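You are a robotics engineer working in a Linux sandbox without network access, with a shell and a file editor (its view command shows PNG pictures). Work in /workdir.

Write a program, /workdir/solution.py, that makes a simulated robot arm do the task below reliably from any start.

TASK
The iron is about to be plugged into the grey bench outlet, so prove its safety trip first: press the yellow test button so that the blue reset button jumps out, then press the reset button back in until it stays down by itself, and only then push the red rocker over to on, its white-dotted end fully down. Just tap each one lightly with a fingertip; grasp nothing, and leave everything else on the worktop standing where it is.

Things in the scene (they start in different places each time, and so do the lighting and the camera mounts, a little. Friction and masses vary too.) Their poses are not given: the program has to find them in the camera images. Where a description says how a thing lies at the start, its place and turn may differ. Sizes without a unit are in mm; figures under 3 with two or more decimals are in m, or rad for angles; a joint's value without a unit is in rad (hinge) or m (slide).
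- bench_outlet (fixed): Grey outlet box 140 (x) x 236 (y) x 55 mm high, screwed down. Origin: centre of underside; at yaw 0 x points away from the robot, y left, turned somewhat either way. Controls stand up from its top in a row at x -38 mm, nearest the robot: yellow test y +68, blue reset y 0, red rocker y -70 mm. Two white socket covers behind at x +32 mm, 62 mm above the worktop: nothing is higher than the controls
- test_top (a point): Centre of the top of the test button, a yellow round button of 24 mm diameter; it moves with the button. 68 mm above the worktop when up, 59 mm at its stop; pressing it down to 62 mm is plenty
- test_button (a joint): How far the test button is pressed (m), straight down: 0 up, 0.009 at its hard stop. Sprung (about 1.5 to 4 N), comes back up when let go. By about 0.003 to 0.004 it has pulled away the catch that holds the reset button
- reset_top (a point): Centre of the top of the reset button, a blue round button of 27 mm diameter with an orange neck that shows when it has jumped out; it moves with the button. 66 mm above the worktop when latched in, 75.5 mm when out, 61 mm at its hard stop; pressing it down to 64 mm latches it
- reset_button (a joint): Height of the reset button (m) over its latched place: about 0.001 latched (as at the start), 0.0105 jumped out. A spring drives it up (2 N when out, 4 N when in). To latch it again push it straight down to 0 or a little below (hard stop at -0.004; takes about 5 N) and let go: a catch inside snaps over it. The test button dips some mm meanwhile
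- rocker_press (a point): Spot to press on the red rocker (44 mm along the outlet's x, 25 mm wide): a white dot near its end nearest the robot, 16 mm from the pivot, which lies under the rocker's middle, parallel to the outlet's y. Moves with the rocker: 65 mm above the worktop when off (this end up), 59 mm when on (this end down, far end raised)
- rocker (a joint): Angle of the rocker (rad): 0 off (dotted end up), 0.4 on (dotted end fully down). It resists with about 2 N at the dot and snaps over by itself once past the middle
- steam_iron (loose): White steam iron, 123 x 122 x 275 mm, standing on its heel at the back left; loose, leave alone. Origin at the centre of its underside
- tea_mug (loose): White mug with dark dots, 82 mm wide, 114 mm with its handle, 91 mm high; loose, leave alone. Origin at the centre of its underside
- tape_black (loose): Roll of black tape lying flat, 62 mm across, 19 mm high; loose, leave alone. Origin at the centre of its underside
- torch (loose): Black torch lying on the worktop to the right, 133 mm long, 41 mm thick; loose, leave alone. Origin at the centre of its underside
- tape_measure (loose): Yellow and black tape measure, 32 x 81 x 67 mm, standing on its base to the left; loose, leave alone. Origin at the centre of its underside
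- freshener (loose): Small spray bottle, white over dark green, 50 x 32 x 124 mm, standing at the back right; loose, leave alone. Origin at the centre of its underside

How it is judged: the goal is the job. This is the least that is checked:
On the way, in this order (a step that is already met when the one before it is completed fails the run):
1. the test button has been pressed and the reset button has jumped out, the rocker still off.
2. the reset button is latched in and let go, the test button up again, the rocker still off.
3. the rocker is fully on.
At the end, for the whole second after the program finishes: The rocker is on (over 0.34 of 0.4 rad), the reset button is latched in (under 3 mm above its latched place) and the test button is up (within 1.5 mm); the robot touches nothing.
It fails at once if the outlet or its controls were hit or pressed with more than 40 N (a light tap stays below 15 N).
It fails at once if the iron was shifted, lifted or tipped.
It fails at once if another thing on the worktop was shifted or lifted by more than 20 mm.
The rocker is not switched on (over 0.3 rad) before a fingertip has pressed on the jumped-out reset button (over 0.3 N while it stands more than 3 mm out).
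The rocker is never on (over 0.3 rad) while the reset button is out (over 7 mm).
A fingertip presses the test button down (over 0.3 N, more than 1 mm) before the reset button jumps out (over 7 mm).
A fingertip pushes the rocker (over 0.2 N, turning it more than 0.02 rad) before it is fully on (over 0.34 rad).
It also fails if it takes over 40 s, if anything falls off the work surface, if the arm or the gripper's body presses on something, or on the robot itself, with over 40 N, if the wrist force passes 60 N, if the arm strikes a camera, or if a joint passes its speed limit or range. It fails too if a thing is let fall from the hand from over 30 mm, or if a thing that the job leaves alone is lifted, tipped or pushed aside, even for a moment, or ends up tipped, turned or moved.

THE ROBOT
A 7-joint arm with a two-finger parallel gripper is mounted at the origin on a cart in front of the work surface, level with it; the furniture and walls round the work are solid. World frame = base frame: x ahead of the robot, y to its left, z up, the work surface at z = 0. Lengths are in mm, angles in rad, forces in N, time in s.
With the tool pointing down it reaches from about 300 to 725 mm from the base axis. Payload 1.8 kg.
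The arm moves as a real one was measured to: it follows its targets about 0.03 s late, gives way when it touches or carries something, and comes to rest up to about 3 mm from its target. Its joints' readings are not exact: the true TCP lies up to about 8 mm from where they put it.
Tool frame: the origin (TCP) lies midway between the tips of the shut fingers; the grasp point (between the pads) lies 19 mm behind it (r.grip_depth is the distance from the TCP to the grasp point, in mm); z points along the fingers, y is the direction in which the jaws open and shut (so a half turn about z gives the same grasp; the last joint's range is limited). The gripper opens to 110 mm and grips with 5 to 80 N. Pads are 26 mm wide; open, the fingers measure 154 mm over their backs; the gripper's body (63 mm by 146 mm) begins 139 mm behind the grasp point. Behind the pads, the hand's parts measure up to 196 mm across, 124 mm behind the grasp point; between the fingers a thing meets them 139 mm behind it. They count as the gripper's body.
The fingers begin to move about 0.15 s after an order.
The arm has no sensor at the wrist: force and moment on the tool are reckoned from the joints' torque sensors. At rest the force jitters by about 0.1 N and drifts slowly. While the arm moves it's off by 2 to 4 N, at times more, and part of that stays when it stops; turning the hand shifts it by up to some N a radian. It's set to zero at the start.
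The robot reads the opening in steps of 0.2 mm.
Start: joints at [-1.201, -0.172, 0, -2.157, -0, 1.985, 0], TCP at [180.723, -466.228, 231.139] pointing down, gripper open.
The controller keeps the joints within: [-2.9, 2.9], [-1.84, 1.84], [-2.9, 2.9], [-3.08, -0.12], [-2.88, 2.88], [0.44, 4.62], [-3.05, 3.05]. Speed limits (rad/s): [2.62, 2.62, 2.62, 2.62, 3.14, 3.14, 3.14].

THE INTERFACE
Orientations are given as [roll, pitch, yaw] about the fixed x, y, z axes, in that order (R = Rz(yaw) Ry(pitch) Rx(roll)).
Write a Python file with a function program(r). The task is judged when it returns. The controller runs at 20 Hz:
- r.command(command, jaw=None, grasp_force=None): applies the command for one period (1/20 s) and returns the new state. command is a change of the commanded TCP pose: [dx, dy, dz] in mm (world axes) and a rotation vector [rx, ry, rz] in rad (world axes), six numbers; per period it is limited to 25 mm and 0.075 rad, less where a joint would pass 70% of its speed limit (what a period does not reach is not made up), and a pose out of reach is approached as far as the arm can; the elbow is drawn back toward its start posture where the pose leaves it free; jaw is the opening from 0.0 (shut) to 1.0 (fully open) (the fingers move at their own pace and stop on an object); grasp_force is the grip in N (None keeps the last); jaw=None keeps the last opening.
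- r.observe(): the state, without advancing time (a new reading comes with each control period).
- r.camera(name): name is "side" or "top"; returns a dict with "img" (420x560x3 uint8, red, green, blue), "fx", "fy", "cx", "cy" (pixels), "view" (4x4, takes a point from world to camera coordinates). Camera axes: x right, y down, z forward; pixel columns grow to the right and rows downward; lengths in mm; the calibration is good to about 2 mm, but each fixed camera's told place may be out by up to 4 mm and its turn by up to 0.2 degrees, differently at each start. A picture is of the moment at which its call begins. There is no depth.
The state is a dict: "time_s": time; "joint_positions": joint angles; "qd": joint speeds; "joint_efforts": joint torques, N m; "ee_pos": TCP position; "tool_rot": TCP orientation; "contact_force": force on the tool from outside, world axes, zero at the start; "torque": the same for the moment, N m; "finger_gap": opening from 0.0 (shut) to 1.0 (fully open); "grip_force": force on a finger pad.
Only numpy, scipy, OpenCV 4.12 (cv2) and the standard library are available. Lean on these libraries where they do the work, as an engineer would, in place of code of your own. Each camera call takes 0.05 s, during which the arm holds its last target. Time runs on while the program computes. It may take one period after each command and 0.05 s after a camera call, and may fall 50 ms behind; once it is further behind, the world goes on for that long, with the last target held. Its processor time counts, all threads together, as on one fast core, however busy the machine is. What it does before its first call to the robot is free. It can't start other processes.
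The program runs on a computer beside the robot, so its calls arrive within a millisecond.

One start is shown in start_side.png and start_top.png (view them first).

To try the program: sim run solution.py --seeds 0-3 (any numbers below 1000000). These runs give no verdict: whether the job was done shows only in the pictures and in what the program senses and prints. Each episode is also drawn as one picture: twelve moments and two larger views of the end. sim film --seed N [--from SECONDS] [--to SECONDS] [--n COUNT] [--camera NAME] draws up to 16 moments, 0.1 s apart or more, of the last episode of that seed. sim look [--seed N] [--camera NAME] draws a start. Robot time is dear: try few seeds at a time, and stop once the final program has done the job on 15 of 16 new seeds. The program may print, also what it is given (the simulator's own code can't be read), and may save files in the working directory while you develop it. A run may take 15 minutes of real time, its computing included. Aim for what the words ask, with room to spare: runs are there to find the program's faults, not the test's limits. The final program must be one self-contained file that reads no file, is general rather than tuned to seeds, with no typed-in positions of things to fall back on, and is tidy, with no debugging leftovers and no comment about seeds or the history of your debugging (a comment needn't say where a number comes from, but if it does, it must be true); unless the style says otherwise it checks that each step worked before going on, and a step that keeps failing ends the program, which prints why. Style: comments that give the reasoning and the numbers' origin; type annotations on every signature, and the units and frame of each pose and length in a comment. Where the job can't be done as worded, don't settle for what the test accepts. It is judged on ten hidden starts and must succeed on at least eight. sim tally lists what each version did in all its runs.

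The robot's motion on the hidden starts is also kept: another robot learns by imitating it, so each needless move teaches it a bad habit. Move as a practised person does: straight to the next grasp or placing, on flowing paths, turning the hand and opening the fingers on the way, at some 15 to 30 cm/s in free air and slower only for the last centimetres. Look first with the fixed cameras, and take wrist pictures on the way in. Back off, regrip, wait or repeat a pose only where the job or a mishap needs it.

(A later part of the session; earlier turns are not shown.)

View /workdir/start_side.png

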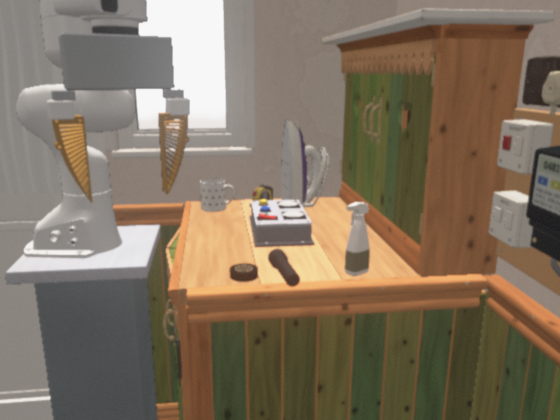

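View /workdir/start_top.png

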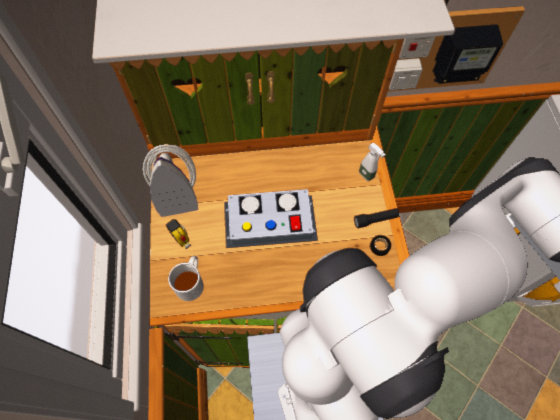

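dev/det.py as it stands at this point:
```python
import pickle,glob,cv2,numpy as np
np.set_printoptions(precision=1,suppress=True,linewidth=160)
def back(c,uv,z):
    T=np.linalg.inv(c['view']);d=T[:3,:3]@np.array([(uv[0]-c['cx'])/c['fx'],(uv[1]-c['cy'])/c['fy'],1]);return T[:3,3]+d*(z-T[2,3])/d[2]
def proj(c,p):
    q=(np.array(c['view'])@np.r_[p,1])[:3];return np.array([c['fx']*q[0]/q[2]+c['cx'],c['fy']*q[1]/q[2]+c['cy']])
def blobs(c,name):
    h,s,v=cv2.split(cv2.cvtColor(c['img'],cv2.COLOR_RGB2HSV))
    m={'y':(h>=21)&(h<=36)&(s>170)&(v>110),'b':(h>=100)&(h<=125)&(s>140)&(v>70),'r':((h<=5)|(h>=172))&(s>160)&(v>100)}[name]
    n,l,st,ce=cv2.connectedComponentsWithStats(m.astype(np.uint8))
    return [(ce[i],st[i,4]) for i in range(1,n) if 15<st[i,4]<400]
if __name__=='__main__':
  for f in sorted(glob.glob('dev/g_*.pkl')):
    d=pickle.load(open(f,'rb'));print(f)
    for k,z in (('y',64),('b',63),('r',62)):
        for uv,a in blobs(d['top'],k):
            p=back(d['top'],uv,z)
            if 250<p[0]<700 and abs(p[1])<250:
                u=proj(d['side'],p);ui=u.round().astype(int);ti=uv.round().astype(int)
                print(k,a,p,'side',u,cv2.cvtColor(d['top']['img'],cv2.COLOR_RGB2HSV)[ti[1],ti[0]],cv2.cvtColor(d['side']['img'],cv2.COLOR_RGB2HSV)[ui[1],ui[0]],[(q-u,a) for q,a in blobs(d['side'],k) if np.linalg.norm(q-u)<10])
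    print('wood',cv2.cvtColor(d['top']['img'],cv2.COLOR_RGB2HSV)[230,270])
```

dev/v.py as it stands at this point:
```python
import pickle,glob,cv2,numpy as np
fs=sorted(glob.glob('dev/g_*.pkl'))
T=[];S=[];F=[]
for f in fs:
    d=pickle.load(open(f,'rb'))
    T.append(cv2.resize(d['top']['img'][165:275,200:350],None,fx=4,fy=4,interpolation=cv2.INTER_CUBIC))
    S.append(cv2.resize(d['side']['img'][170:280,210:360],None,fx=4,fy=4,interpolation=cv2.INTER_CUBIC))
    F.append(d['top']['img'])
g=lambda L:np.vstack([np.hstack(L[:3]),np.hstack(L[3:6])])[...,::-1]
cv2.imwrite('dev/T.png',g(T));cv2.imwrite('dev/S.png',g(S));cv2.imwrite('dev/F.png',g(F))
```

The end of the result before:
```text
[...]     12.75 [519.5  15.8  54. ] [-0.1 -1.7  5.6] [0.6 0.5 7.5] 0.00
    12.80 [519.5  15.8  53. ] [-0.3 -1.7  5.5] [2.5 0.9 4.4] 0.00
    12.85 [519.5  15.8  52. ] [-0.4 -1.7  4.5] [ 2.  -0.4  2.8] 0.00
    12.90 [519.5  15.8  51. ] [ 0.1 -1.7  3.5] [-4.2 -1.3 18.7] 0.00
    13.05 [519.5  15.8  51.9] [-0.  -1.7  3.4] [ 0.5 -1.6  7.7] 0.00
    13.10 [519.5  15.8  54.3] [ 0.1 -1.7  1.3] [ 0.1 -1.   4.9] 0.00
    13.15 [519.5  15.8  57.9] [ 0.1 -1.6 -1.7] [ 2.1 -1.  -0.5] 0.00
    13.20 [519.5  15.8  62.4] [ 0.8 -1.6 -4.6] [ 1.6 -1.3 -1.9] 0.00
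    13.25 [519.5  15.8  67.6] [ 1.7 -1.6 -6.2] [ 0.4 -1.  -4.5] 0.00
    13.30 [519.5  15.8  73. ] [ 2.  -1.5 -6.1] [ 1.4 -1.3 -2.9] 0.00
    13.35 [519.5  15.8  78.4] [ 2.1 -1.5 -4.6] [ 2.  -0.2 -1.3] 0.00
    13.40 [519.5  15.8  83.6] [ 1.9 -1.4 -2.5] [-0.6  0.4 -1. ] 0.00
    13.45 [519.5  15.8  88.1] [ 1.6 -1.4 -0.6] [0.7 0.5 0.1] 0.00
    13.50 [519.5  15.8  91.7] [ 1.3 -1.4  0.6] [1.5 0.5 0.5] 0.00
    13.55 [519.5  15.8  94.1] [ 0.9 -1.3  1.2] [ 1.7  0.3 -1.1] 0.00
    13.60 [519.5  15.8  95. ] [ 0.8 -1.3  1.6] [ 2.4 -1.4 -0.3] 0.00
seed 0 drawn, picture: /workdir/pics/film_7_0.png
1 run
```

```bash
cd /workdir; cat > dev/v2.py <<'E'
import pickle,glob,cv2,numpy as np,sys
sys.path.insert(0,'dev');from det import *
d,log,shots,_=pickle.load(open(glob.glob('dev/h_*.pkl')[0],'rb'))
S=[];T=[]
for s,a,s2,b in shots:
    u=proj(a,s['ee_pos']);im=cv2.resize(a['img'][140:240,265:335],None,fx=6,fy=6,interpolation=cv2.INTER_CUBIC)
    cv2.circle(im,tuple((((u-[265,140])+.5)*6).astype(int)),3,(0,255,0),-1);S.append(im)
    u=proj(b,s['ee_pos']);im=cv2.resize(b['img'][140:240,200:340],None,fx=3,fy=3,interpolation=cv2.INTER_CUBIC)
    cv2.circle(im,tuple((((u-[200,140])+.5)*3).astype(int)),3,(0,255,0),-1);T.append(im)
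print(len(S))
cv2.imwrite('dev/S.png',np.vstack([np.hstack(S[:4]),np.hstack(S[4:8]),np.hstack(S[8:]+[S[0]*0]*2)])[...,::-1])
cv2.imwrite('dev/F.png',np.vstack([np.hstack([shots[i][1]['img'],shots[i][3]['img']]) for i in (0,7)])[...,::-1])
E
python3 dev/v2.py
```

View /workdir/dev/S.png

View /workdir/dev/F.png

View /workdir/pics/film_7_0.png

```text
10
```

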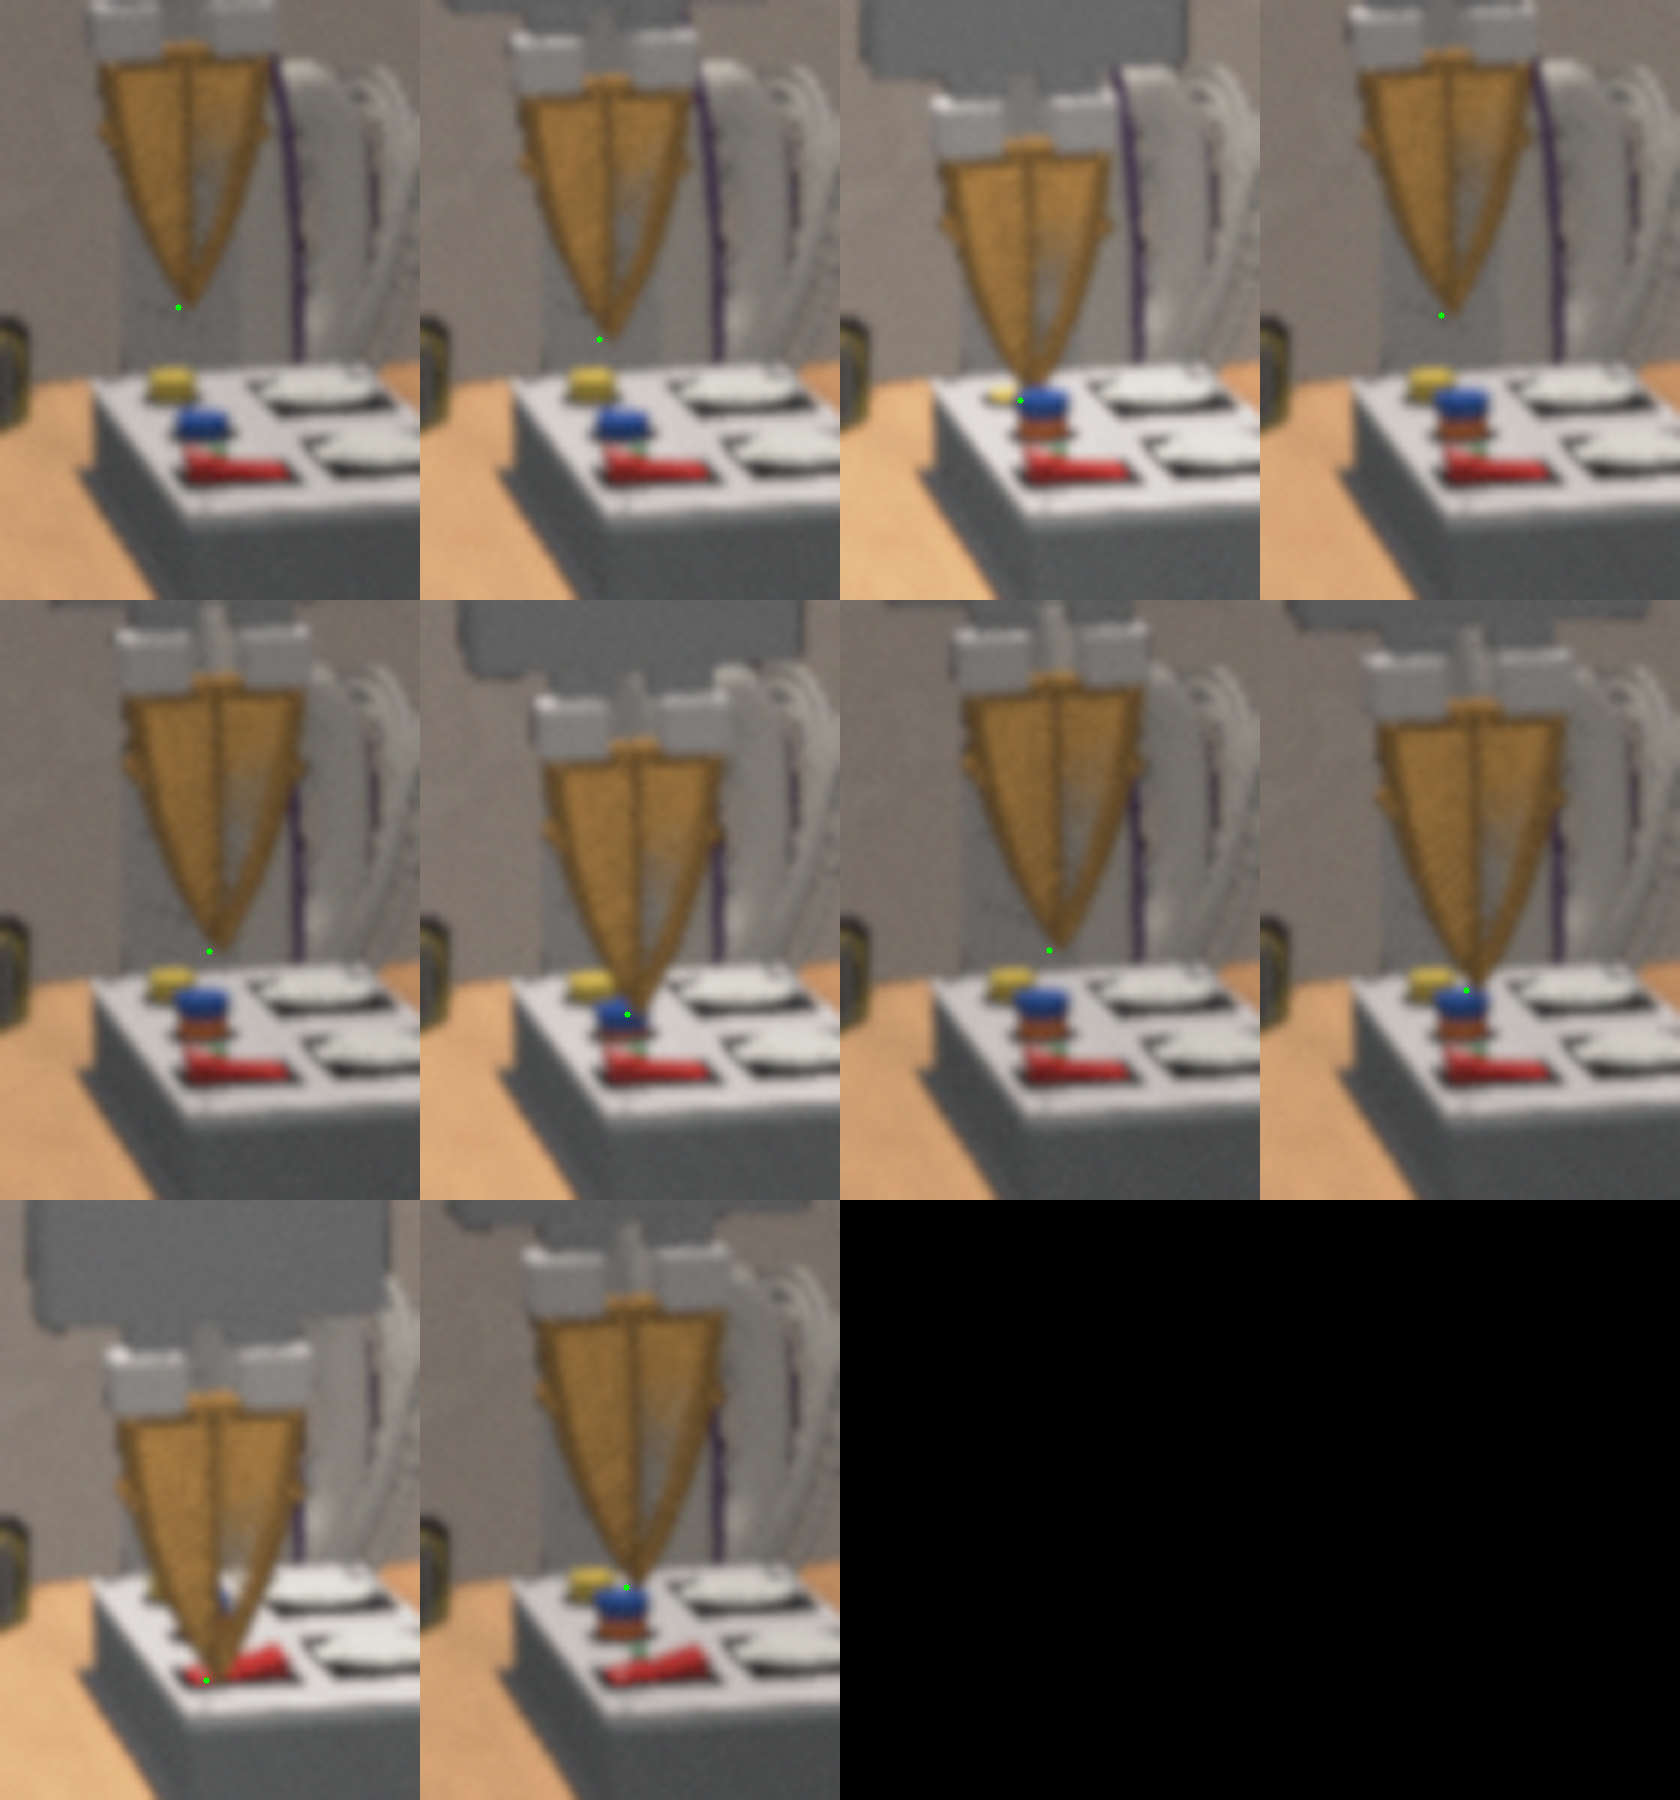

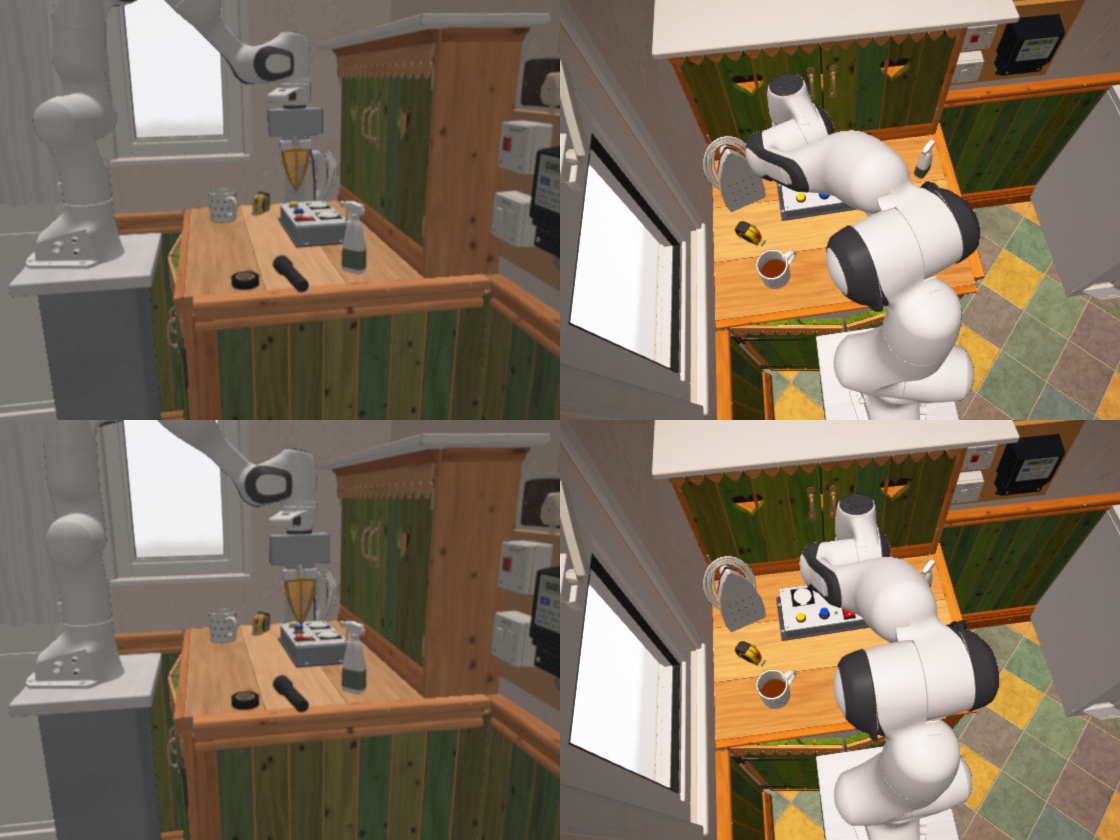

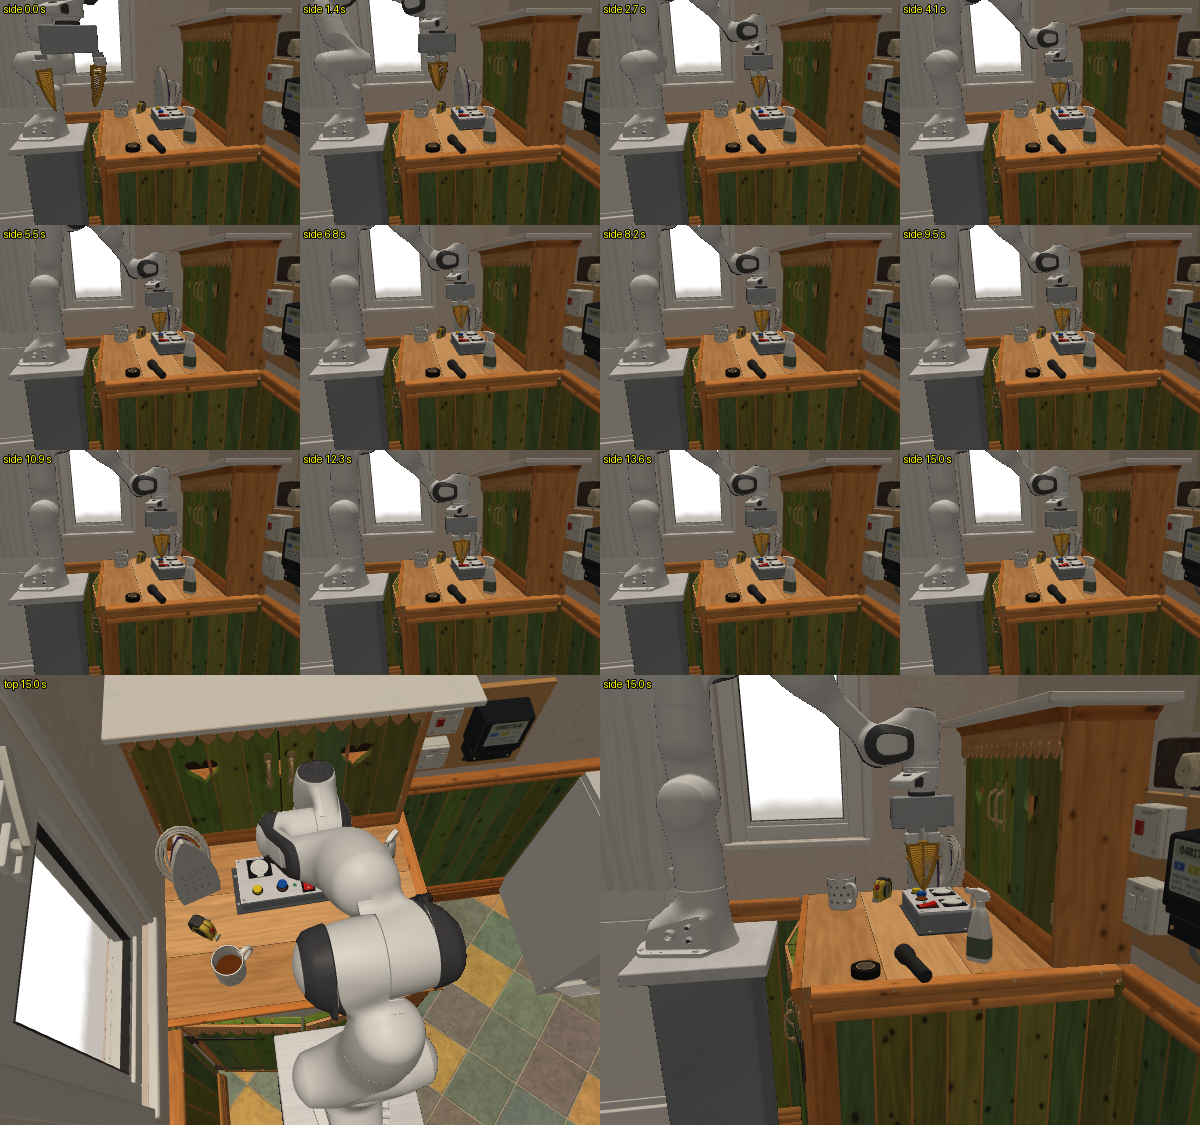

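```bash
cd /workdir; cat > dev/tip.py <<'E'
import numpy as np, pickle
def program(r):
    out=[]
    for dy,n in ((-0.37+0.0,12),(1.57,28)):
        for i in range(n): r.command([0,0,0,0,0,dy/n],jaw=0.0)
        for i in range(4): r.command([0]*6)
        out.append((r.observe(),r.camera('side')))
    pickle.dump(out,open('dev/tip.pkl','wb'))
E
sim run dev/tip.py --seeds 1
cat > dev/v3.py <<'E'
import pickle,glob,cv2,numpy as np,sys
sys.path.insert(0,'dev');from det import *
S=[]
for s,a in pickle.load(open('dev/tip.pkl','rb')):
    u=proj(a,s['ee_pos']);o=u.astype(int)-[50,115];im=cv2.resize(a['img'][o[1]:o[1]+130,o[0]:o[0]+100],None,fx=7,fy=7,interpolation=cv2.INTER_CUBIC)
    cv2.circle(im,tuple((((u-o)+.5)*7).astype(int)),3,(0,255,0),-1);S.append(im)
    print('mm/px',(np.array(a['view'])@np.r_[s['ee_pos'],1])[2]/a['fx'],s['tool_rot'])
cv2.imwrite('dev/S.png',np.hstack(S)[...,::-1])
d,log,shots,_=pickle.load(open(glob.glob('dev/h_*.pkl')[0],'rb'))
def tri(a,b):
    P=[np.array([[c['fx'],0,c['cx']],[0,c['fy'],c['cy']],[0,0,1]])@np.array(c['view'])[:3] for c in (d['top'],d['side'])]
    X=cv2.triangulatePoints(P[0],P[1],np.array(a,float),np.array(b,float)).ravel();X=X[:3]/X[3];return X,proj(d['top'],X),proj(d['side'],X)
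print(tri((93,56),(320,47)),tri((458,19),(430,19)))
print('iron tip',tri((172,210),(292,133)), 'iron base',back(d['top'],(195,165),0),'fresh',back(d['top'],(362,170),0))
E
python3 dev/v3.py
```

View /workdir/dev/S.png

```text
seed 1: ran (3.8 s)
  peaks (forces smoothed over 0.04 s; joint_speed as a share of its limit): {'wrist_N': 0.45, 'joint_speed': 0.39}
seed 1 drawn, picture: /workdir/pics/film_8_1.png
1 run
mm/px 1.5286139312586646 [ 3.1  0.  -1.6]
mm/px 1.5281531140673148 [-3.1  0.   0. ]
(array([670.2, 418. , 505.9]), array([93. , 56.2]), array([320.1,  46.9])) (array([ 671.2, -380.9,  504.7]), array([458.2,  18.1]), array([429.4,  19.8]))
iron tip (array([513. , 325.6, 222.5]), array([168.3, 182.3]), array([277.5, 141.2])) iron base [699.4 282.6   0. ] fresh [ 606.8 -228.3    0. ]
```

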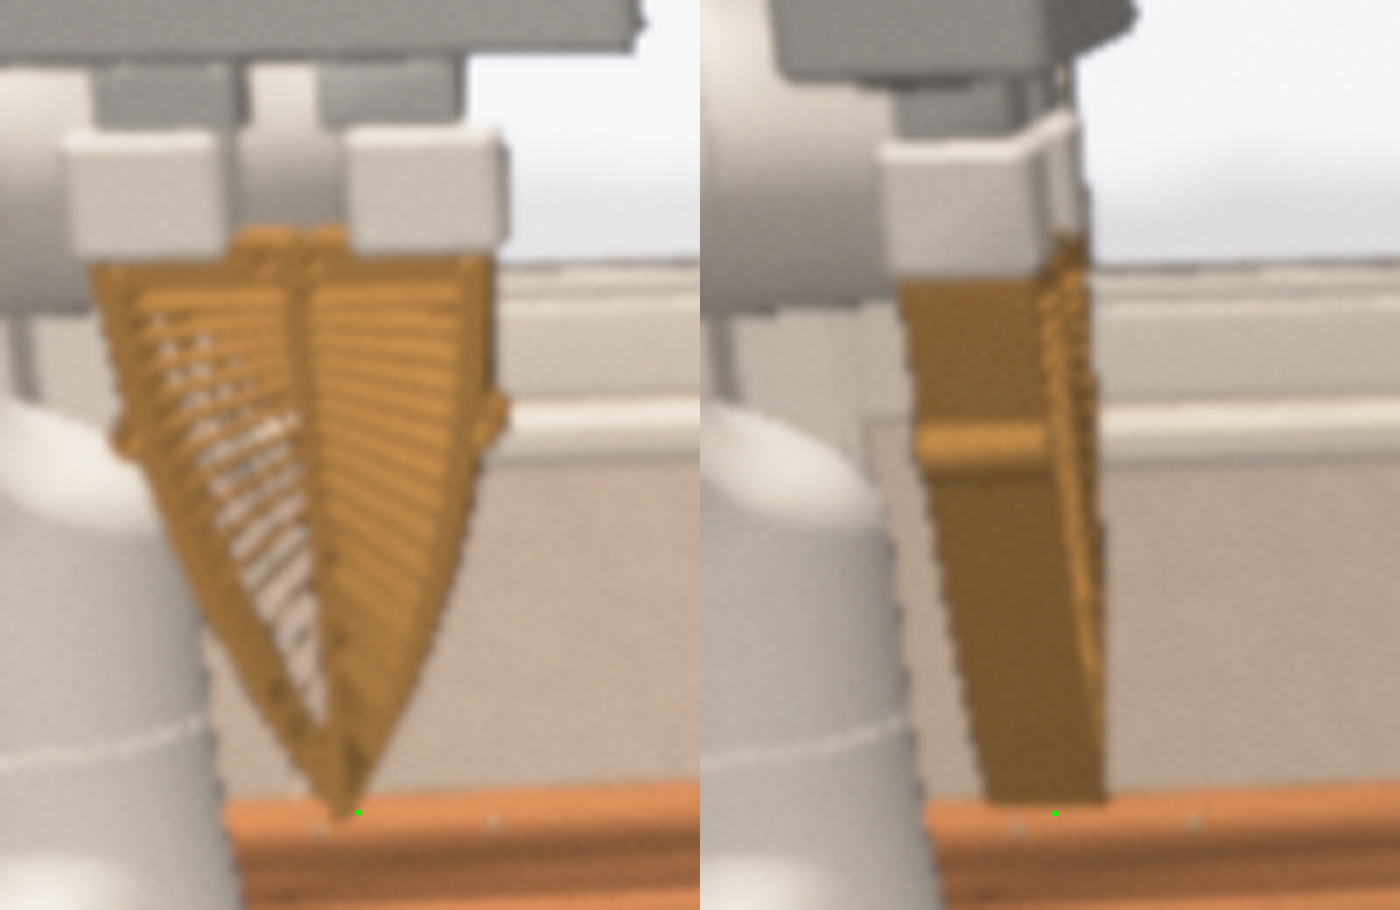

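```bash
cd /workdir; cat > solution.py <<'E'
"""Prove the bench outlet's safety trip, then switch it on: tap test, reset, rocker.

The top camera finds the outlet. Its error and the arm's can add up to a button's
radius, so the side camera, which sees fingertip and controls in one picture, measures
what is left in x and z. It looks along y and cannot tell the error in y; the shut
fingertips, a blunt edge 26 mm long, are therefore laid along the row of controls, where
that error does little harm. The test button's hard stop gives the exact height for the
two later taps. The side camera checks each tap before the next is made.

Lengths are in mm, angles in rad, forces in N, times in s. Points are in the world
(base) frame unless a comment names another. Pixels are (column, row).
"""
from dataclasses import dataclass
from typing import Any, Callable

import cv2
import numpy as np
from scipy.interpolate import BPoly
from scipy.spatial.transform import Rotation

Shot = dict[str, Any]  # what r.camera returns: a picture and its calibration
UP = np.array([0.0, 0.0, 1.0])  # world frame
PERIOD = 0.05  # s, of the controller


class StepFailed(Exception):
    """A step cannot be done, or not be shown to have worked."""


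@dataclass(frozen=True)
class Control:
    """One thing to tap; places and tops are from the task's description."""
    name: str
    place: tuple[float, float]  # mm, x and y from the reset button, outlet's axes
    top: float                  # mm above the worktop, where the fingertip meets it
    bottom: float               # mm above the worktop, where the push ends
    max_force: float            # N, ends the push sooner: the hard stop has been met


# The test button's spring gives 4 N at most and the force reading wanders by about 2 N,
# so 7 N is its stop. It is meant to get there: its bottom lies 6 mm beyond, more than
# the side camera's error in height.
TEST = Control("test button", (0.0, 68.0), 68.0, 53.0, 7.0)
TEST_STOP = 59.0  # mm above the worktop
# The reset button latches by 64 mm and has its stop at 61 mm: aim between the two.
RESET = Control("reset button", (0.0, 0.0), 75.5, 62.8, 12.0)
# The rocker snaps over once its dot is past 62 mm and lands at 59 mm by itself.
ROCKER = Control("rocker", (-16.0, -70.0), 65.0, 60.5, 9.0)

TEST_DIAMETER, RESET_DIAMETER = 24.0, 27.0  # mm
RESET_JUMP = 9.5   # mm, from latched (66) to out (75.5)
CAP_HEIGHT = 63.0  # mm above the worktop: about the middle of a button's coloured cap
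ROCKER_TURN = 0.4  # rad, from off to on

# Outline of the shut fingers, measured in a side picture: (mm back from the tip along
# the tool's z, mm of half width along its y). They are 26 mm wide along its x.
FINGER_OUTLINE = ((0, 2.0), (25, 15.5), (47, 26.5), (69, 34.0), (120, 42.0))
FINGER_HALF_WIDTH = 13.0  # mm

SIGHT_HEIGHT = 105.0  # mm above the worktop: the fingers show against the wall, not wood
CHECK_HEIGHT = 79.0   # mm above the worktop: clear of the reset button, even when out
LEAVE_HEIGHT = 110.0  # mm above the worktop: the fingers hide no control from the side
TRAVEL_SPEED = 290.0  # mm/s, in free air
HOP_SPEED = 160.0     # mm/s, between controls
LOOK_SPEED = 50.0     # mm/s, at a picture, so that its one-period hold is no jolt
PRESS_SPEED = 22.0    # mm/s, slow enough to meet a hard stop lightly
ACCELERATION = 650.0  # mm/s^2

# Tries at a control: (mm aside along the row, mm deeper). A miss is most likely along
# the row, the direction that the side camera cannot check.
TRIES = ((0.0, 0.0), (8.0, 1.5), (-8.0, 3.0))


# ---------------------------------------------------------------- camera geometry

def project(shot: Shot, points: np.ndarray) -> np.ndarray:
    """Pixels of one or several world points (mm)."""
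    view = np.asarray(shot["view"])
    local = points @ view[:3, :3].T + view[:3, 3]  # mm, camera frame
    return local[..., :2] / local[..., 2:] * (shot["fx"], shot["fy"]) + (shot["cx"], shot["cy"])


def back_project(shot: Shot, pixel: np.ndarray, axis: int, level: float) -> np.ndarray:
    """World point (mm) seen at a pixel, given that its coordinate `axis` is `level` mm."""
    pose = np.linalg.inv(shot["view"])  # camera to world, mm
    ray = pose[:3, :3] @ ((pixel[0] - shot["cx"]) / shot["fx"],
                          (pixel[1] - shot["cy"]) / shot["fy"], 1.0)
    return pose[:3, 3] + ray * (level - pose[axis, 3]) / ray[axis]


def window(shot: Shot, low: np.ndarray, high: np.ndarray) -> np.ndarray:
    """The picture from pixel `low` up to pixel `high`, as float RGB."""
    if np.any(low < 0) or np.any(high > shot["img"].shape[1::-1]):
        raise StepFailed("the place to look at lies outside the picture")
    return shot["img"][low[1]:high[1], low[0]:high[0]].astype(np.float32)


# ---------------------------------------------------------------- finding the outlet

def find_buttons(top: Shot, hues: tuple[int, int], diameter: float) -> list[np.ndarray]:
    """World points (mm) of the vivid patches of a hue (OpenCV's 0-180) and diameter (mm)."""
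    hsv = cv2.cvtColor(top["img"], cv2.COLOR_RGB2HSV)
    # The wood is nearly as yellow as the test button, but paler (saturation about 150).
    mask = cv2.inRange(hsv, (hues[0], 170, 70), (hues[1], 255, 255))
    _, _, stats, centres = cv2.connectedComponentsWithStats(mask)
    found = []
    for area, centre in zip(stats[1:, cv2.CC_STAT_AREA], centres[1:]):
        if area < 20:  # a speck: the buttons cover 50 to 70 pixels
            continue
        point = back_project(top, centre, 2, CAP_HEIGHT)
        depth = (top["view"] @ np.append(point, 1.0))[2]  # mm, along the camera's axis
        size = 2.0 * np.sqrt(area / np.pi) * depth / top["fx"]  # mm
        if 0.7 < size / diameter < 1.3:
            found.append(point)
    return found


def find_outlet(top: Shot) -> tuple[np.ndarray, float]:
    """The reset button's cap (mm, world) and the outlet's yaw (rad, world)."""
    yellows = find_buttons(top, (21, 38), TEST_DIAMETER)
    blues = find_buttons(top, (98, 128), RESET_DIAMETER)
    # The right pair is 68 mm apart, yellow on the left, and within the arm's reach.
    pairs = [(abs(np.linalg.norm(yellow - blue) - TEST.place[1]), yellow, blue)
             for yellow in yellows for blue in blues
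             if yellow[1] > blue[1] and 300.0 < np.hypot(*blue[:2]) < 725.0]
    misfit, yellow, blue = min(pairs, key=lambda pair: pair[0], default=(np.inf, None, None))
    if misfit > 6.0:  # mm, about two pixels
        raise StepFailed("the top camera shows no yellow and blue button 68 mm apart")
    row = yellow - blue
    return blue, float(np.arctan2(-row[0], row[1]))


# ---------------------------------------------------------------- the side camera

def colour_patch(side: Shot, point: np.ndarray, channel: int, name: str) -> tuple[np.ndarray, float]:
    """Centre (pixel) and slant (rad, in the picture) of a red (0) or blue (2) patch.

    It is sought round a world point (mm). Pixels count by how far that channel leads the
    others, from half the greatest lead up: this gives fractions of a pixel and does not
    depend on the exposure, which changes as the arm comes into view.
    """
    centre = np.rint(project(side, point)).astype(int)
    low = centre - (16, 11)  # half the rocker or the reset's jump, plus both cameras' errors
    rgb = window(side, low, centre + (17, 12))
    # Green counts half again against red, or wood and the orange neck would pass for red.
    rivals = np.delete(rgb, channel, axis=2) * ((1.5, 1.0) if channel == 0 else 1.0)
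    lead = cv2.GaussianBlur(rgb[..., channel] - rivals.max(axis=2), (3, 3), 0.6)
    if lead.max() < 20.0:  # grey levels; noise gives a few, the controls 50 or more
        raise StepFailed(f"the side camera cannot see the {name}")
    weight = np.maximum(lead - 0.5 * lead.max(), 0.0)
    _, labels, stats, _ = cv2.connectedComponentsWithStats((weight > 0).astype(np.uint8))
    m = cv2.moments(weight * (labels == 1 + np.argmax(stats[1:, cv2.CC_STAT_AREA])))
    return (low + np.array([m["m10"], m["m01"]]) / m["m00"],
            float(np.arctan2(m["mu11"], m["mu20"])))


def orangeness(rgb: np.ndarray) -> np.ndarray:
    """1 where a pixel is as orange as the fingers, 0 where it is grey like wall and iron."""
    warmth = (rgb[..., 0] - rgb[..., 2]) / (rgb.sum(axis=2) + 1.0)
    return np.clip((warmth - 0.10) / 0.15, 0.0, 1.0)


def find_fingertip(side: Shot, empty: Shot, tcp: np.ndarray, turn: Rotation) -> np.ndarray:
    """Where the side camera sees the TCP (mm, world), taking its y as read.

    `tcp` (mm, world) and `turn` (tool to world) are the arm's readings for this picture,
    `empty` is a picture without the hand there. The fingers' outline is drawn where the
    readings put it and slid over the picture until it covers the most orange.
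    """
    zoom, reach = 4, 8  # quarter pixels; 8 pixels, about 20 mm, exceed arm and camera error
    corners = np.array([(sx * FINGER_HALF_WIDTH, sy * half, -back)  # mm, tool frame
                        for back, half in FINGER_OUTLINE for sx in (-1, 1) for sy in (-1, 1)])
    pixels = project(side, tcp + turn.apply(corners))
    low, high = np.floor(pixels.min(axis=0)).astype(int), np.ceil(pixels.max(axis=0)).astype(int) + 1
    outline = np.zeros((high - low)[::-1] * zoom, np.float32)
    hull = cv2.convexHull(np.rint((pixels - low + 0.5) * zoom - 0.5).astype(np.int32))
    cv2.fillConvexPoly(outline, hull, 1.0)

    now, before = (orangeness(window(shot, low - reach, high + reach)) for shot in (side, empty))
    # Orange speaks for a finger and grey against; what was orange anyway has no say.
    votes = cv2.resize((2.0 * now - 1.0) * (1.0 - before), None, fx=zoom, fy=zoom)
    _, best, _, at = cv2.minMaxLoc(cv2.matchTemplate(votes, outline, cv2.TM_CCORR))
    if best < 0.25 * outline.sum():  # well under 1 is usual: one sees through the ribs
        raise StepFailed("the side camera cannot find the fingers")
    return back_project(side, project(side, tcp) + np.array(at) / zoom - reach, 1, tcp[1])


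class Outlet:
    """Where the outlet is, and what its controls look like from the side."""

    def __init__(self, top: Shot, side: Shot) -> None:
        """Take it from two pictures of the start: reset latched, rocker off."""
        cap, self.yaw = find_outlet(top)
        self.axes = Rotation.from_euler("z", self.yaw)  # outlet to world
        pixel, _ = colour_patch(side, cap, 2, RESET.name)
        # mm, world: the latched reset cap, y from the top camera, x and z from the side.
        self.cap = back_project(side, pixel, 1, cap[1])
        self.off_slant = self.rocker_slant(side)

    def spot(self, control: Control, height: float, aside: float = 0.0) -> np.ndarray:
        """Point over a control, `height` mm above the worktop and `aside` mm along the row.

        In mm, world frame, as the side camera would place it.
        """
        x, y = control.place
        return self.cap + self.axes.apply((x, y + aside, height - CAP_HEIGHT))

    def reset_rise(self, side: Shot) -> float:
        """How far the reset button stands above its latched place (mm)."""
        pixel, _ = colour_patch(side, self.cap, 2, RESET.name)
        return float(back_project(side, pixel, 1, self.cap[1])[2] - self.cap[2])

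    def rocker_slant(self, side: Shot) -> float:
        """Slant (rad) of the rocker's red patch in the side picture."""
        middle = self.cap + self.axes.apply((0.0, ROCKER.place[1], 0.0))
        return colour_patch(side, middle, 0, ROCKER.name)[1]

    def rocker_turn(self, side: Shot) -> float:
        """How far the rocker's red patch has tilted toward on since the start (rad)."""
        return self.off_slant - self.rocker_slant(side)


# ---------------------------------------------------------------- moving the arm

class Arm:
    """Moves the shut fingertips. Its points are in mm, world frame, as the joints read."""

    def __init__(self, r: Any) -> None:
        self.r = r
        self.target = np.array(r.observe()["ee_pos"])  # the commanded TCP
        self.speed = 0.0  # mm/s, at the end of the last move
        self.forces: list[float] = []  # N, upward on the tool, one for each period

    def reading(self) -> tuple[np.ndarray, Rotation]:
        """The TCP (mm, world) and its turn (tool to world), as the joints read."""
        state = self.r.observe()
        return np.array(state["ee_pos"]), Rotation.from_euler("xyz", state["tool_rot"])

    def step(self, point: np.ndarray, turn: np.ndarray) -> None:
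        """One period: to a point, turning by a rotation vector (rad, world)."""
        state = self.r.command(np.concatenate([point - self.target, turn]), jaw=0.0)
        self.target = point
        self.forces.append(state["contact_force"][2])

    def glide(self, guides: list[np.ndarray], top_speed: float, end_speed: float,
              turn: Rotation = Rotation.identity()) -> None:
        """Follow the Bezier curve from here by `guides`, whose last is the goal.

        The speeds are in mm/s; `turn` (world axes) is spread over the way.
        """
        curve = BPoly(np.array([self.target, *guides])[:, None], [0.0, 1.0])
        u = np.linspace(0.0, 1.0, 400)
        way = np.append(0.0, np.cumsum(np.linalg.norm(np.diff(curve(u), axis=0), axis=1)))
        # Speed up from the present speed, cruise, and brake to the end speed.
        speed = np.minimum(top_speed, np.sqrt(np.minimum(
            self.speed ** 2 + 2.0 * ACCELERATION * way,
            end_speed ** 2 + 2.0 * ACCELERATION * (way[-1] - way))))
        clock = np.append(0.0, np.cumsum(2.0 * np.diff(way) / (speed[1:] + speed[:-1])))
        ticks = np.linspace(0.0, clock[-1], max(1, round(clock[-1] / PERIOD)) + 1)
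        shares = np.diff(np.interp(ticks, clock, way)) / way[-1]
        for point, share in zip(curve(np.interp(ticks[1:], clock, u)), shares):
            self.step(point, share * turn.as_rotvec())
        self.speed = end_speed

    def rise_to(self, z: float, end_speed: float) -> None:
        """Go straight up to `z` (mm, world), ending at `end_speed` (mm/s)."""
        self.glide([np.append(self.target[:2], z)], HOP_SPEED, end_speed)

    def press(self, bottom: float, max_force: float) -> bool:
        """Push down until the TCP reads `bottom` (mm); True if `max_force` (N) came first."""
        # The force reading drifts with motion: count from its level on the way in.
        zero = np.median(self.forces[-8:])
        self.speed = 0.0
        # The arm gives way under load, so go by its reading; the target may lead by 8 mm.
        while self.reading()[0][2] > bottom and self.target[2] > bottom - 8.0:
            self.step(self.target - PRESS_SPEED * PERIOD * UP, np.zeros(3))
            if self.forces[-1] - zero > max_force:
                return True
        return False


# ---------------------------------------------------------------- the job

class Job:
    """The three taps. A try at one returns whether the side camera saw it work."""

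    def __init__(self, r: Any) -> None:
        self.r = r
        self.empty = r.camera("side")
        self.outlet = Outlet(r.camera("top"), self.empty)
        self.arm = Arm(r)
        # mm, world: added to a point as the side camera places it, gives the arm's reading.
        self.offset = np.zeros(3)

    def aim(self, control: Control, height: float, aside: float = 0.0) -> np.ndarray:
        """Outlet.spot in the arm's readings (mm, world)."""
        return self.outlet.spot(control, height, aside) + self.offset

    def approach(self) -> None:
        """Swing in over the test button, shutting and turning the hand, and sight the tip."""
        start, turn = self.arm.reading()
        goal = self.aim(TEST, SIGHT_HEIGHT)
        # Pointing down with the jaws along the outlet's x: the tip's edge lies along the
        # row, and the hand turns its narrow side to the iron.
        wanted = Rotation.from_euler("xyz", (np.pi, 0.0, self.outlet.yaw - np.pi / 2))
        # Straight in plan, and high over the things on the worktop until the outlet is near.
        halfway = np.append((start[:2] + goal[:2]) / 2.0, start[2])
        self.arm.glide([halfway, goal + 80.0 * UP, goal], TRAVEL_SPEED, LOOK_SPEED,
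                       wanted * turn.inv())
        tcp, turn = self.arm.reading()
        self.offset = tcp - find_fingertip(self.r.camera("side"), self.empty, tcp, turn)

    def tap(self, control: Control, aside: float, deeper: float, gap: float = 2.0) -> bool:
        """Arc over to `gap` mm above a control and press it; True if its stop was felt.

        `aside` and `deeper` (mm) are as in TRIES.
        """
        here, above = self.arm.target, self.aim(control, control.top + gap, aside)
        # Guides at 95 mm make an arc some 10 mm over the jumped-out reset button; from
        # higher up the way only descends. Either way it ends straight down.
        crest = self.aim(control, 95.0, aside)
        self.arm.glide([np.append(here[:2], crest[2]), crest, above], HOP_SPEED, PRESS_SPEED)
        return self.arm.press(self.aim(control, control.bottom - deeper)[2], control.max_force)

    def trip(self, aside: float, deeper: float) -> bool:
        """Press the test button to its stop; the reset button must have jumped out."""
        # The height is known only from the pictures so far, hence the wider gap.
        at_stop = self.tap(TEST, aside, deeper, gap=4.0)
        error = self.arm.reading()[0][2] - self.aim(TEST, TEST_STOP)[2]  # mm
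        rise = self.outlet.reset_rise(self.r.camera("side"))
        print(f"test button: the reset button stands {rise:.1f} mm out")
        if rise < RESET_JUMP / 2.0:
            return False
        if at_stop:
            self.offset = self.offset + error * UP
        return True

    def latch(self, aside: float, deeper: float) -> bool:
        """Press the reset button in and let go; it must stay down."""
        self.tap(RESET, aside, deeper)
        self.arm.rise_to(self.aim(RESET, CHECK_HEIGHT)[2], LOOK_SPEED)
        rise = self.outlet.reset_rise(self.r.camera("side"))
        print(f"reset button: let go, it stands {rise:.1f} mm out")
        return rise < RESET_JUMP / 3.0

    def switch_on(self, aside: float, deeper: float) -> bool:
        """Push the rocker's dot down and leave; it must be on, the reset button still in."""
        self.tap(ROCKER, aside, deeper)
        self.arm.rise_to(self.aim(ROCKER, LEAVE_HEIGHT)[2], 0.0)
        side = self.r.camera("side")
        turn, rise = self.outlet.rocker_turn(side), self.outlet.reset_rise(side)
        print(f"rocker: tilted by {turn:.2f} rad, the reset button {rise:.1f} mm out")
        if rise > RESET_JUMP / 2.0:
            raise StepFailed("the reset button has jumped out again")
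        # The rocker rests only at off or on. The patch includes its flank, whose foot is
        # level, and so tilts about half as far as the rocker; take half of that again.
        return turn > ROCKER_TURN / 4.0

    def insist(self, attempt: Callable[[float, float], bool], complaint: str) -> None:
        """Try a step until it works; after the last try, lift clear and give up."""
        if not any(attempt(aside, deeper) for aside, deeper in TRIES):
            self.arm.rise_to(self.arm.target[2] + 30.0, 0.0)
            raise StepFailed(f"{complaint} in {len(TRIES)} tries")


def program(r: Any) -> None:
    """Trip the outlet, reset it and switch it on, or print why that was given up."""
    try:
        job = Job(r)
        job.approach()
        job.insist(job.trip, "the reset button did not jump out")
        job.insist(job.latch, "the reset button did not latch")
        job.insist(job.switch_on, "the rocker did not go over to on")
    except StepFailed as failure:
        print(f"Stopped: {failure}.")
    else:
        print("Done: trip proved, reset latched, rocker on.")
E
cat > dev/off.py <<'E'
import sys,pickle,glob,time;sys.path.insert(0,'.')
from solution import *
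np.set_printoptions(precision=1,suppress=True)
for f in sorted(glob.glob('dev/g_*.pkl')):
    d=pickle.load(open(f,'rb'));t=time.time();o=Outlet(d['top'],d['side']);print(find_outlet(d['top']),o.cap,o.off_slant,time.time()-t)
d,log,shots,_=pickle.load(open(glob.glob('dev/h_*.pkl')[0],'rb'))
o=Outlet(d['top'],d['side'])
for s,a,_,_ in shots:
    t=time.time();p=find_fingertip(a,d['side'],s['ee_pos'],Rotation.from_euler('xyz',s['tool_rot']));t=time.time()-t
    try: print(s['ee_pos'],s['ee_pos']-p,'stop at',(o.spot(TEST,59)+s['ee_pos']-p)[2].round(1),'rise %.1f turn %.2f'%(o.reset_rise(a),o.rocker_turn(a)),round(t,3))
    except StepFailed as e: print(e)
E
python3 dev/off.py
```

```text
(array([510.7,  76. ,  63. ]), -0.197942307514868) [507.2  76.   65.7] 0.09887716557917012 0.04882240295410156
(array([533.2,  85.8,  63. ]), 0.004988088398316814) [531.2  85.8  62.1] 0.07708409897051158 0.037735939025878906
(array([504. , -83.6,  63. ]), 0.16479775141576883) [506.4 -83.6  59.9] 0.08174511597342793 0.0062503814697265625
(array([504.1,  69.9,  63. ]), -0.06726450531644722) [514.7  69.9  58.2] 0.08640924500847315 0.007808208465576172
(array([520.9, -43.6,  63. ]), -0.2776488833924157) [529.3 -43.6  60.3] 0.18972590656440505 0.006650209426879883
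(array([452.5,  36.7,  63. ]), -0.11134564033283784) [453.3  36.7  65.6] 0.10110830877893484 0.008162975311279297
[533.2 152.5 100.7] [-3.7  0.  -3.5] stop at 54.6 rise -0.0 turn 0.00 0.02
[533.5 152.   85. ] [-3.7 -0.  -3.5] stop at 54.6 rise 0.0 turn 0.00 0.01
[533.6 151.9  54.8] [-3.7 -0.  -3.5] stop at 54.6 rise 9.9 turn 0.00 0.01
[534.4 152.3  96.7] [-3.7 -0.  -4.2] stop at 53.9 rise 9.7 turn 0.00 0.01
[534.7  83.   95.3] [-3.5 -0.  -3.3] stop at 54.8 rise 9.7 turn 0.00 0.011
[533.9  83.9  65.6] [-2.8 -0.  -3.4] stop at 54.7 rise 4.0 turn 0.00 0.01
[534.9  84.   95.9] [-3.5  0.  -3.3] stop at 54.8 rise 9.7 turn 0.01 0.011
[520.1  12.9  95.4] [-2.7 -0.  -3.9] stop at 54.2 rise 9.5 turn -0.00 0.011
the side camera cannot see the reset button
[520.3  14.4  96.6] [-2.7 -0.  -3.9] stop at 54.2 rise 9.7 turn 0.29 0.011
```

```bash
cd /workdir; cat > dev/wrap.txt <<'E'

import pickle, time
_program = program
class _P:
    def __init__(s, r): s.r=r; s.log=[]; s.shots=[]
    def observe(s): return s.r.observe()
    def command(s,c,**k):
        st=s.r.command(c,**k); s.log.append((np.array(c),st)); return st
    def camera(s,n):
        st=s.r.observe(); c=s.r.camera(n); s.shots.append((n,st,c)); return c
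_press=Arm.press
def _p(self,bottom,mf):
    n=len(self.r.log); t0=self.target.copy(); zero=np.median(self.forces[-8:]); out=_press(self,bottom,mf)
    L=[s for _,s in self.r.log[n:]]
    print("  press t=%.2f"%L[0]['time_s'],"bottom %.1f"%bottom,"zero %.1f"%zero,"stop",out,"xyerr",np.round(L[-1]['ee_pos'][:2]-t0[:2],1))
    print("   z",' '.join("%5.1f"%(s['ee_pos'][2]-bottom) for s in L));print("   F",' '.join("%5.1f"%(s['contact_force'][2]-zero) for s in L))
    return out
Arm.press=_p
_aim=Job.insist
def _i(self,a,c):
    _aim(self,a,c); print("  offset",self.offset.round(1))
Job.insist=_i
_ap=Job.approach
def _a(self):
    _ap(self); print("  cap",self.outlet.cap.round(1),"yaw %.2f"%self.outlet.yaw,"offset",self.offset.round(1)); self.r.cap=self.outlet.cap
Job.approach=_a
def program(r):
    p=_P(r); _program(p)
    pickle.dump((p.log,p.shots,p.cap),open("dev/r_%d_%d.pkl"%(p.cap[0],p.cap[1]),"wb"))
E
cat solution.py dev/wrap.txt > dev/logged.py; sim run dev/logged.py --seeds 0-3
```

```text
seed 0: ran (9.4 s)
  peaks (forces smoothed over 0.04 s; joint_speed as a share of its limit): {'wrist_N': 8.61, 'joint_speed': 0.33}
  printed:
      cap [531.2  85.8  62.1] yaw 0.00 offset [-3.7 -0.  -3.5]
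      press t=3.55 bottom 48.6 zero 0.2 stop True xyerr [ 0.4 -1.8]
       z  15.5  16.4  17.1  16.8  15.9  14.9  14.4  14.0  13.3  11.9  10.2   8.6   7.3   6.5   6.4
       F   0.2  -1.7  -1.5  -1.7  -2.6   3.1   3.8   3.9   2.7   3.1   2.3   2.6   3.2   6.8   8.4
    test button: the reset button stands 9.9 mm out
      offset [-3.7 -0.  -3.1]
      press t=5.15 bottom 58.8 zero -0.1 stop False xyerr [ 0.1 -1.6]
       z  14.6  13.0  12.5  12.5  12.3  11.8  10.8   9.6   8.7   8.2   7.7   7.0   6.1   4.7   2.9   1.0  -0.6
       F  -0.1   2.2   2.4   2.3   2.8   2.7   3.7   5.2   6.1   6.5   6.8   6.5   8.3   4.6   4.9   5.0   4.3
    reset button: let go, it stands -0.1 mm out
      offset [-3.7 -0.  -3.1]
      press t=7.05 bottom 56.5 zero -0.0 stop False xyerr [-0.  -1.4]
       z   4.9   4.6   4.7   4.4   3.7   2.7   1.5   0.2  -1.2
       F   2.9   0.6   0.7   0.4  -0.8   1.1   1.0   0.8  -1.0
    rocker: tilted by 0.29 rad, the reset button -0.0 mm out
      offset [-3.7 -0.  -3.1]
    Done: trip proved, reset latched, rocker on.
seed 1: ran (9.2 s)
  peaks (forces smoothed over 0.04 s; joint_speed as a share of its limit): {'wrist_N': 9.89, 'joint_speed': 0.34}
  printed:
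      cap [514.7  69.9  58.2] yaw -0.07 offset [-7.9  0.  -1.1]
      press t=3.40 bottom 47.1 zero 1.8 stop True xyerr [ 1.  -1.3]
       z  15.3  15.6  16.6  16.8  16.4  15.8  14.8  13.6  12.3  11.0   9.9   9.0   8.2   8.0
       F  -1.2  -0.0  -1.9  -1.0  -1.3  -0.5  -1.3  -0.9  -0.5   0.3   2.4   2.8   6.2   8.7
    test button: the reset button stands 9.8 mm out
      offset [-7.9  0.   0.9]
      press t=4.95 bottom 58.9 zero 1.3 stop False xyerr [-0.  -1.1]
       z  14.7  13.1  12.6  12.6  12.4  11.8  10.8   9.5   8.7   8.2   7.7   7.0   6.0   4.6   2.8   0.9  -0.6
       F  -2.1   1.2   1.9   2.2   3.6   3.6   3.3   6.2   6.3   7.5   7.7   7.5   7.5   5.0   3.7   4.7   5.3
    reset button: let go, it stands 0.0 mm out
      offset [-7.9  0.   0.9]
      press t=6.85 bottom 56.6 zero 1.2 stop False xyerr [-0.1 -1.2]
       z   5.1   4.7   4.7   4.5   3.7   2.6   1.5   0.2  -1.2
       F   1.0  -1.6  -0.2   0.4  -0.8   1.8   1.0   0.0   0.5
    rocker: tilted by 0.24 rad, the reset button 0.1 mm out
      offset [-7.9  0.   0.9]
    Done: trip proved, reset latched, rocker on.
seed 2: ran (9.35 s)
  peaks (forces smoothed over 0.04 s; joint_speed as a share of its limit): {'wrist_N': 9.55, 'joint_speed': 0.35}
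  printed:
      cap [507.2  76.   65.7] yaw -0.20 offset [-2.2 -0.  -7.2]
      press t=3.50 bottom 48.5 zero 2.5 stop True xyerr [ 0.4 -1.9]
       z  15.1  16.2  17.2  17.1  16.2  14.8  14.0  13.3  12.3  11.2   9.9   8.8   7.7   6.8   6.5
       F  -0.4  -1.6   0.1  -0.9  -1.2   1.2   4.1   2.1   2.0   2.0   1.6   1.5   2.1   5.3   9.3
    test button: the reset button stands 9.8 mm out
      offset [-2.2 -0.  -6.7]
      press t=5.10 bottom 58.8 zero 0.2 stop False xyerr [-0.1 -1.5]
       z  14.5  13.2  12.8  12.8  12.5  11.8  10.7   9.4   8.7   8.2   7.7   7.0   6.0   4.6   2.7   0.9  -0.6
       F  -1.3   2.4   2.8   3.2   3.6   4.5   4.9   6.4   7.2   7.6   7.7   8.4   9.7   6.2   6.7   6.0   5.9
    reset button: let go, it stands -0.0 mm out
      offset [-2.2 -0.  -6.7]
      press t=7.00 bottom 56.5 zero 0.6 stop False xyerr [-0.1 -1.4]
       z   5.3   4.9   4.8   4.6   4.2   3.5   2.3   0.7  -1.0
       F   3.5   0.6   0.4   2.0   4.0   3.2   2.4   0.5   0.7
    rocker: tilted by 0.24 rad, the reset button -0.0 mm out
      offset [-2.2 -0.  -6.7]
    Done: trip proved, reset latched, rocker on.
seed 3: ran (8.9 s)
  peaks (forces smoothed over 0.04 s; joint_speed as a share of its limit): {'wrist_N': 9.58, 'joint_speed': 0.25}
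  printed:
      cap [506.4 -83.6  59.9] yaw 0.16 offset [-4.5  0.   0. ]
      press t=2.95 bottom 49.9 zero -0.2 stop True xyerr [-0.1 -0.4]
       z  14.6  14.9  16.1  16.6  16.1  15.0  13.9  13.2  12.7  12.0  10.7   9.1   7.5   6.3   5.3   5.1   5.1
       F  -0.0  -2.6  -0.8  -1.2  -0.7  -0.8   2.5   2.7   2.9   1.1   1.9   1.9   2.7   2.0   4.5   6.5   7.3
    test button: the reset button stands 10.3 mm out
      offset [-4.5  0.  -0.9]
      press t=4.65 bottom 58.8 zero -0.3 stop False xyerr [ 0.5 -0.9]
       z  13.5  12.6  12.8  12.9  12.6  12.0  10.9   9.6   8.7   8.2   7.8   7.1   6.2   4.9   3.0   1.1  -0.4
       F  -2.0   0.6   0.9   1.3   2.2   2.0   1.7   3.3   4.3   5.5   5.5   5.5   6.1   3.5   4.1   4.1   4.5
    reset button: let go, it stands 0.1 mm out
      offset [-4.5  0.  -0.9]
      press t=6.55 bottom 56.5 zero -0.4 stop False xyerr [-0.7 -2. ]
       z   4.5   4.6   4.6   4.4   4.1   3.5   2.3   0.7  -1.1
       F   2.4   1.4   2.8   3.8   3.9   2.6   1.6   0.7  -0.7
    rocker: tilted by 0.31 rad, the reset button 0.0 mm out
      offset [-4.5  0.  -0.9]
    Done: trip proved, reset latched, rocker on.
seed 0 drawn, picture: /workdir/pics/film_12_0.png
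seed 1 drawn, picture: /workdir/pics/film_12_1.png
seed 2 drawn, picture: /workdir/pics/film_12_2.png
seed 3 drawn, picture: /workdir/pics/film_12_3.png
4 run
```

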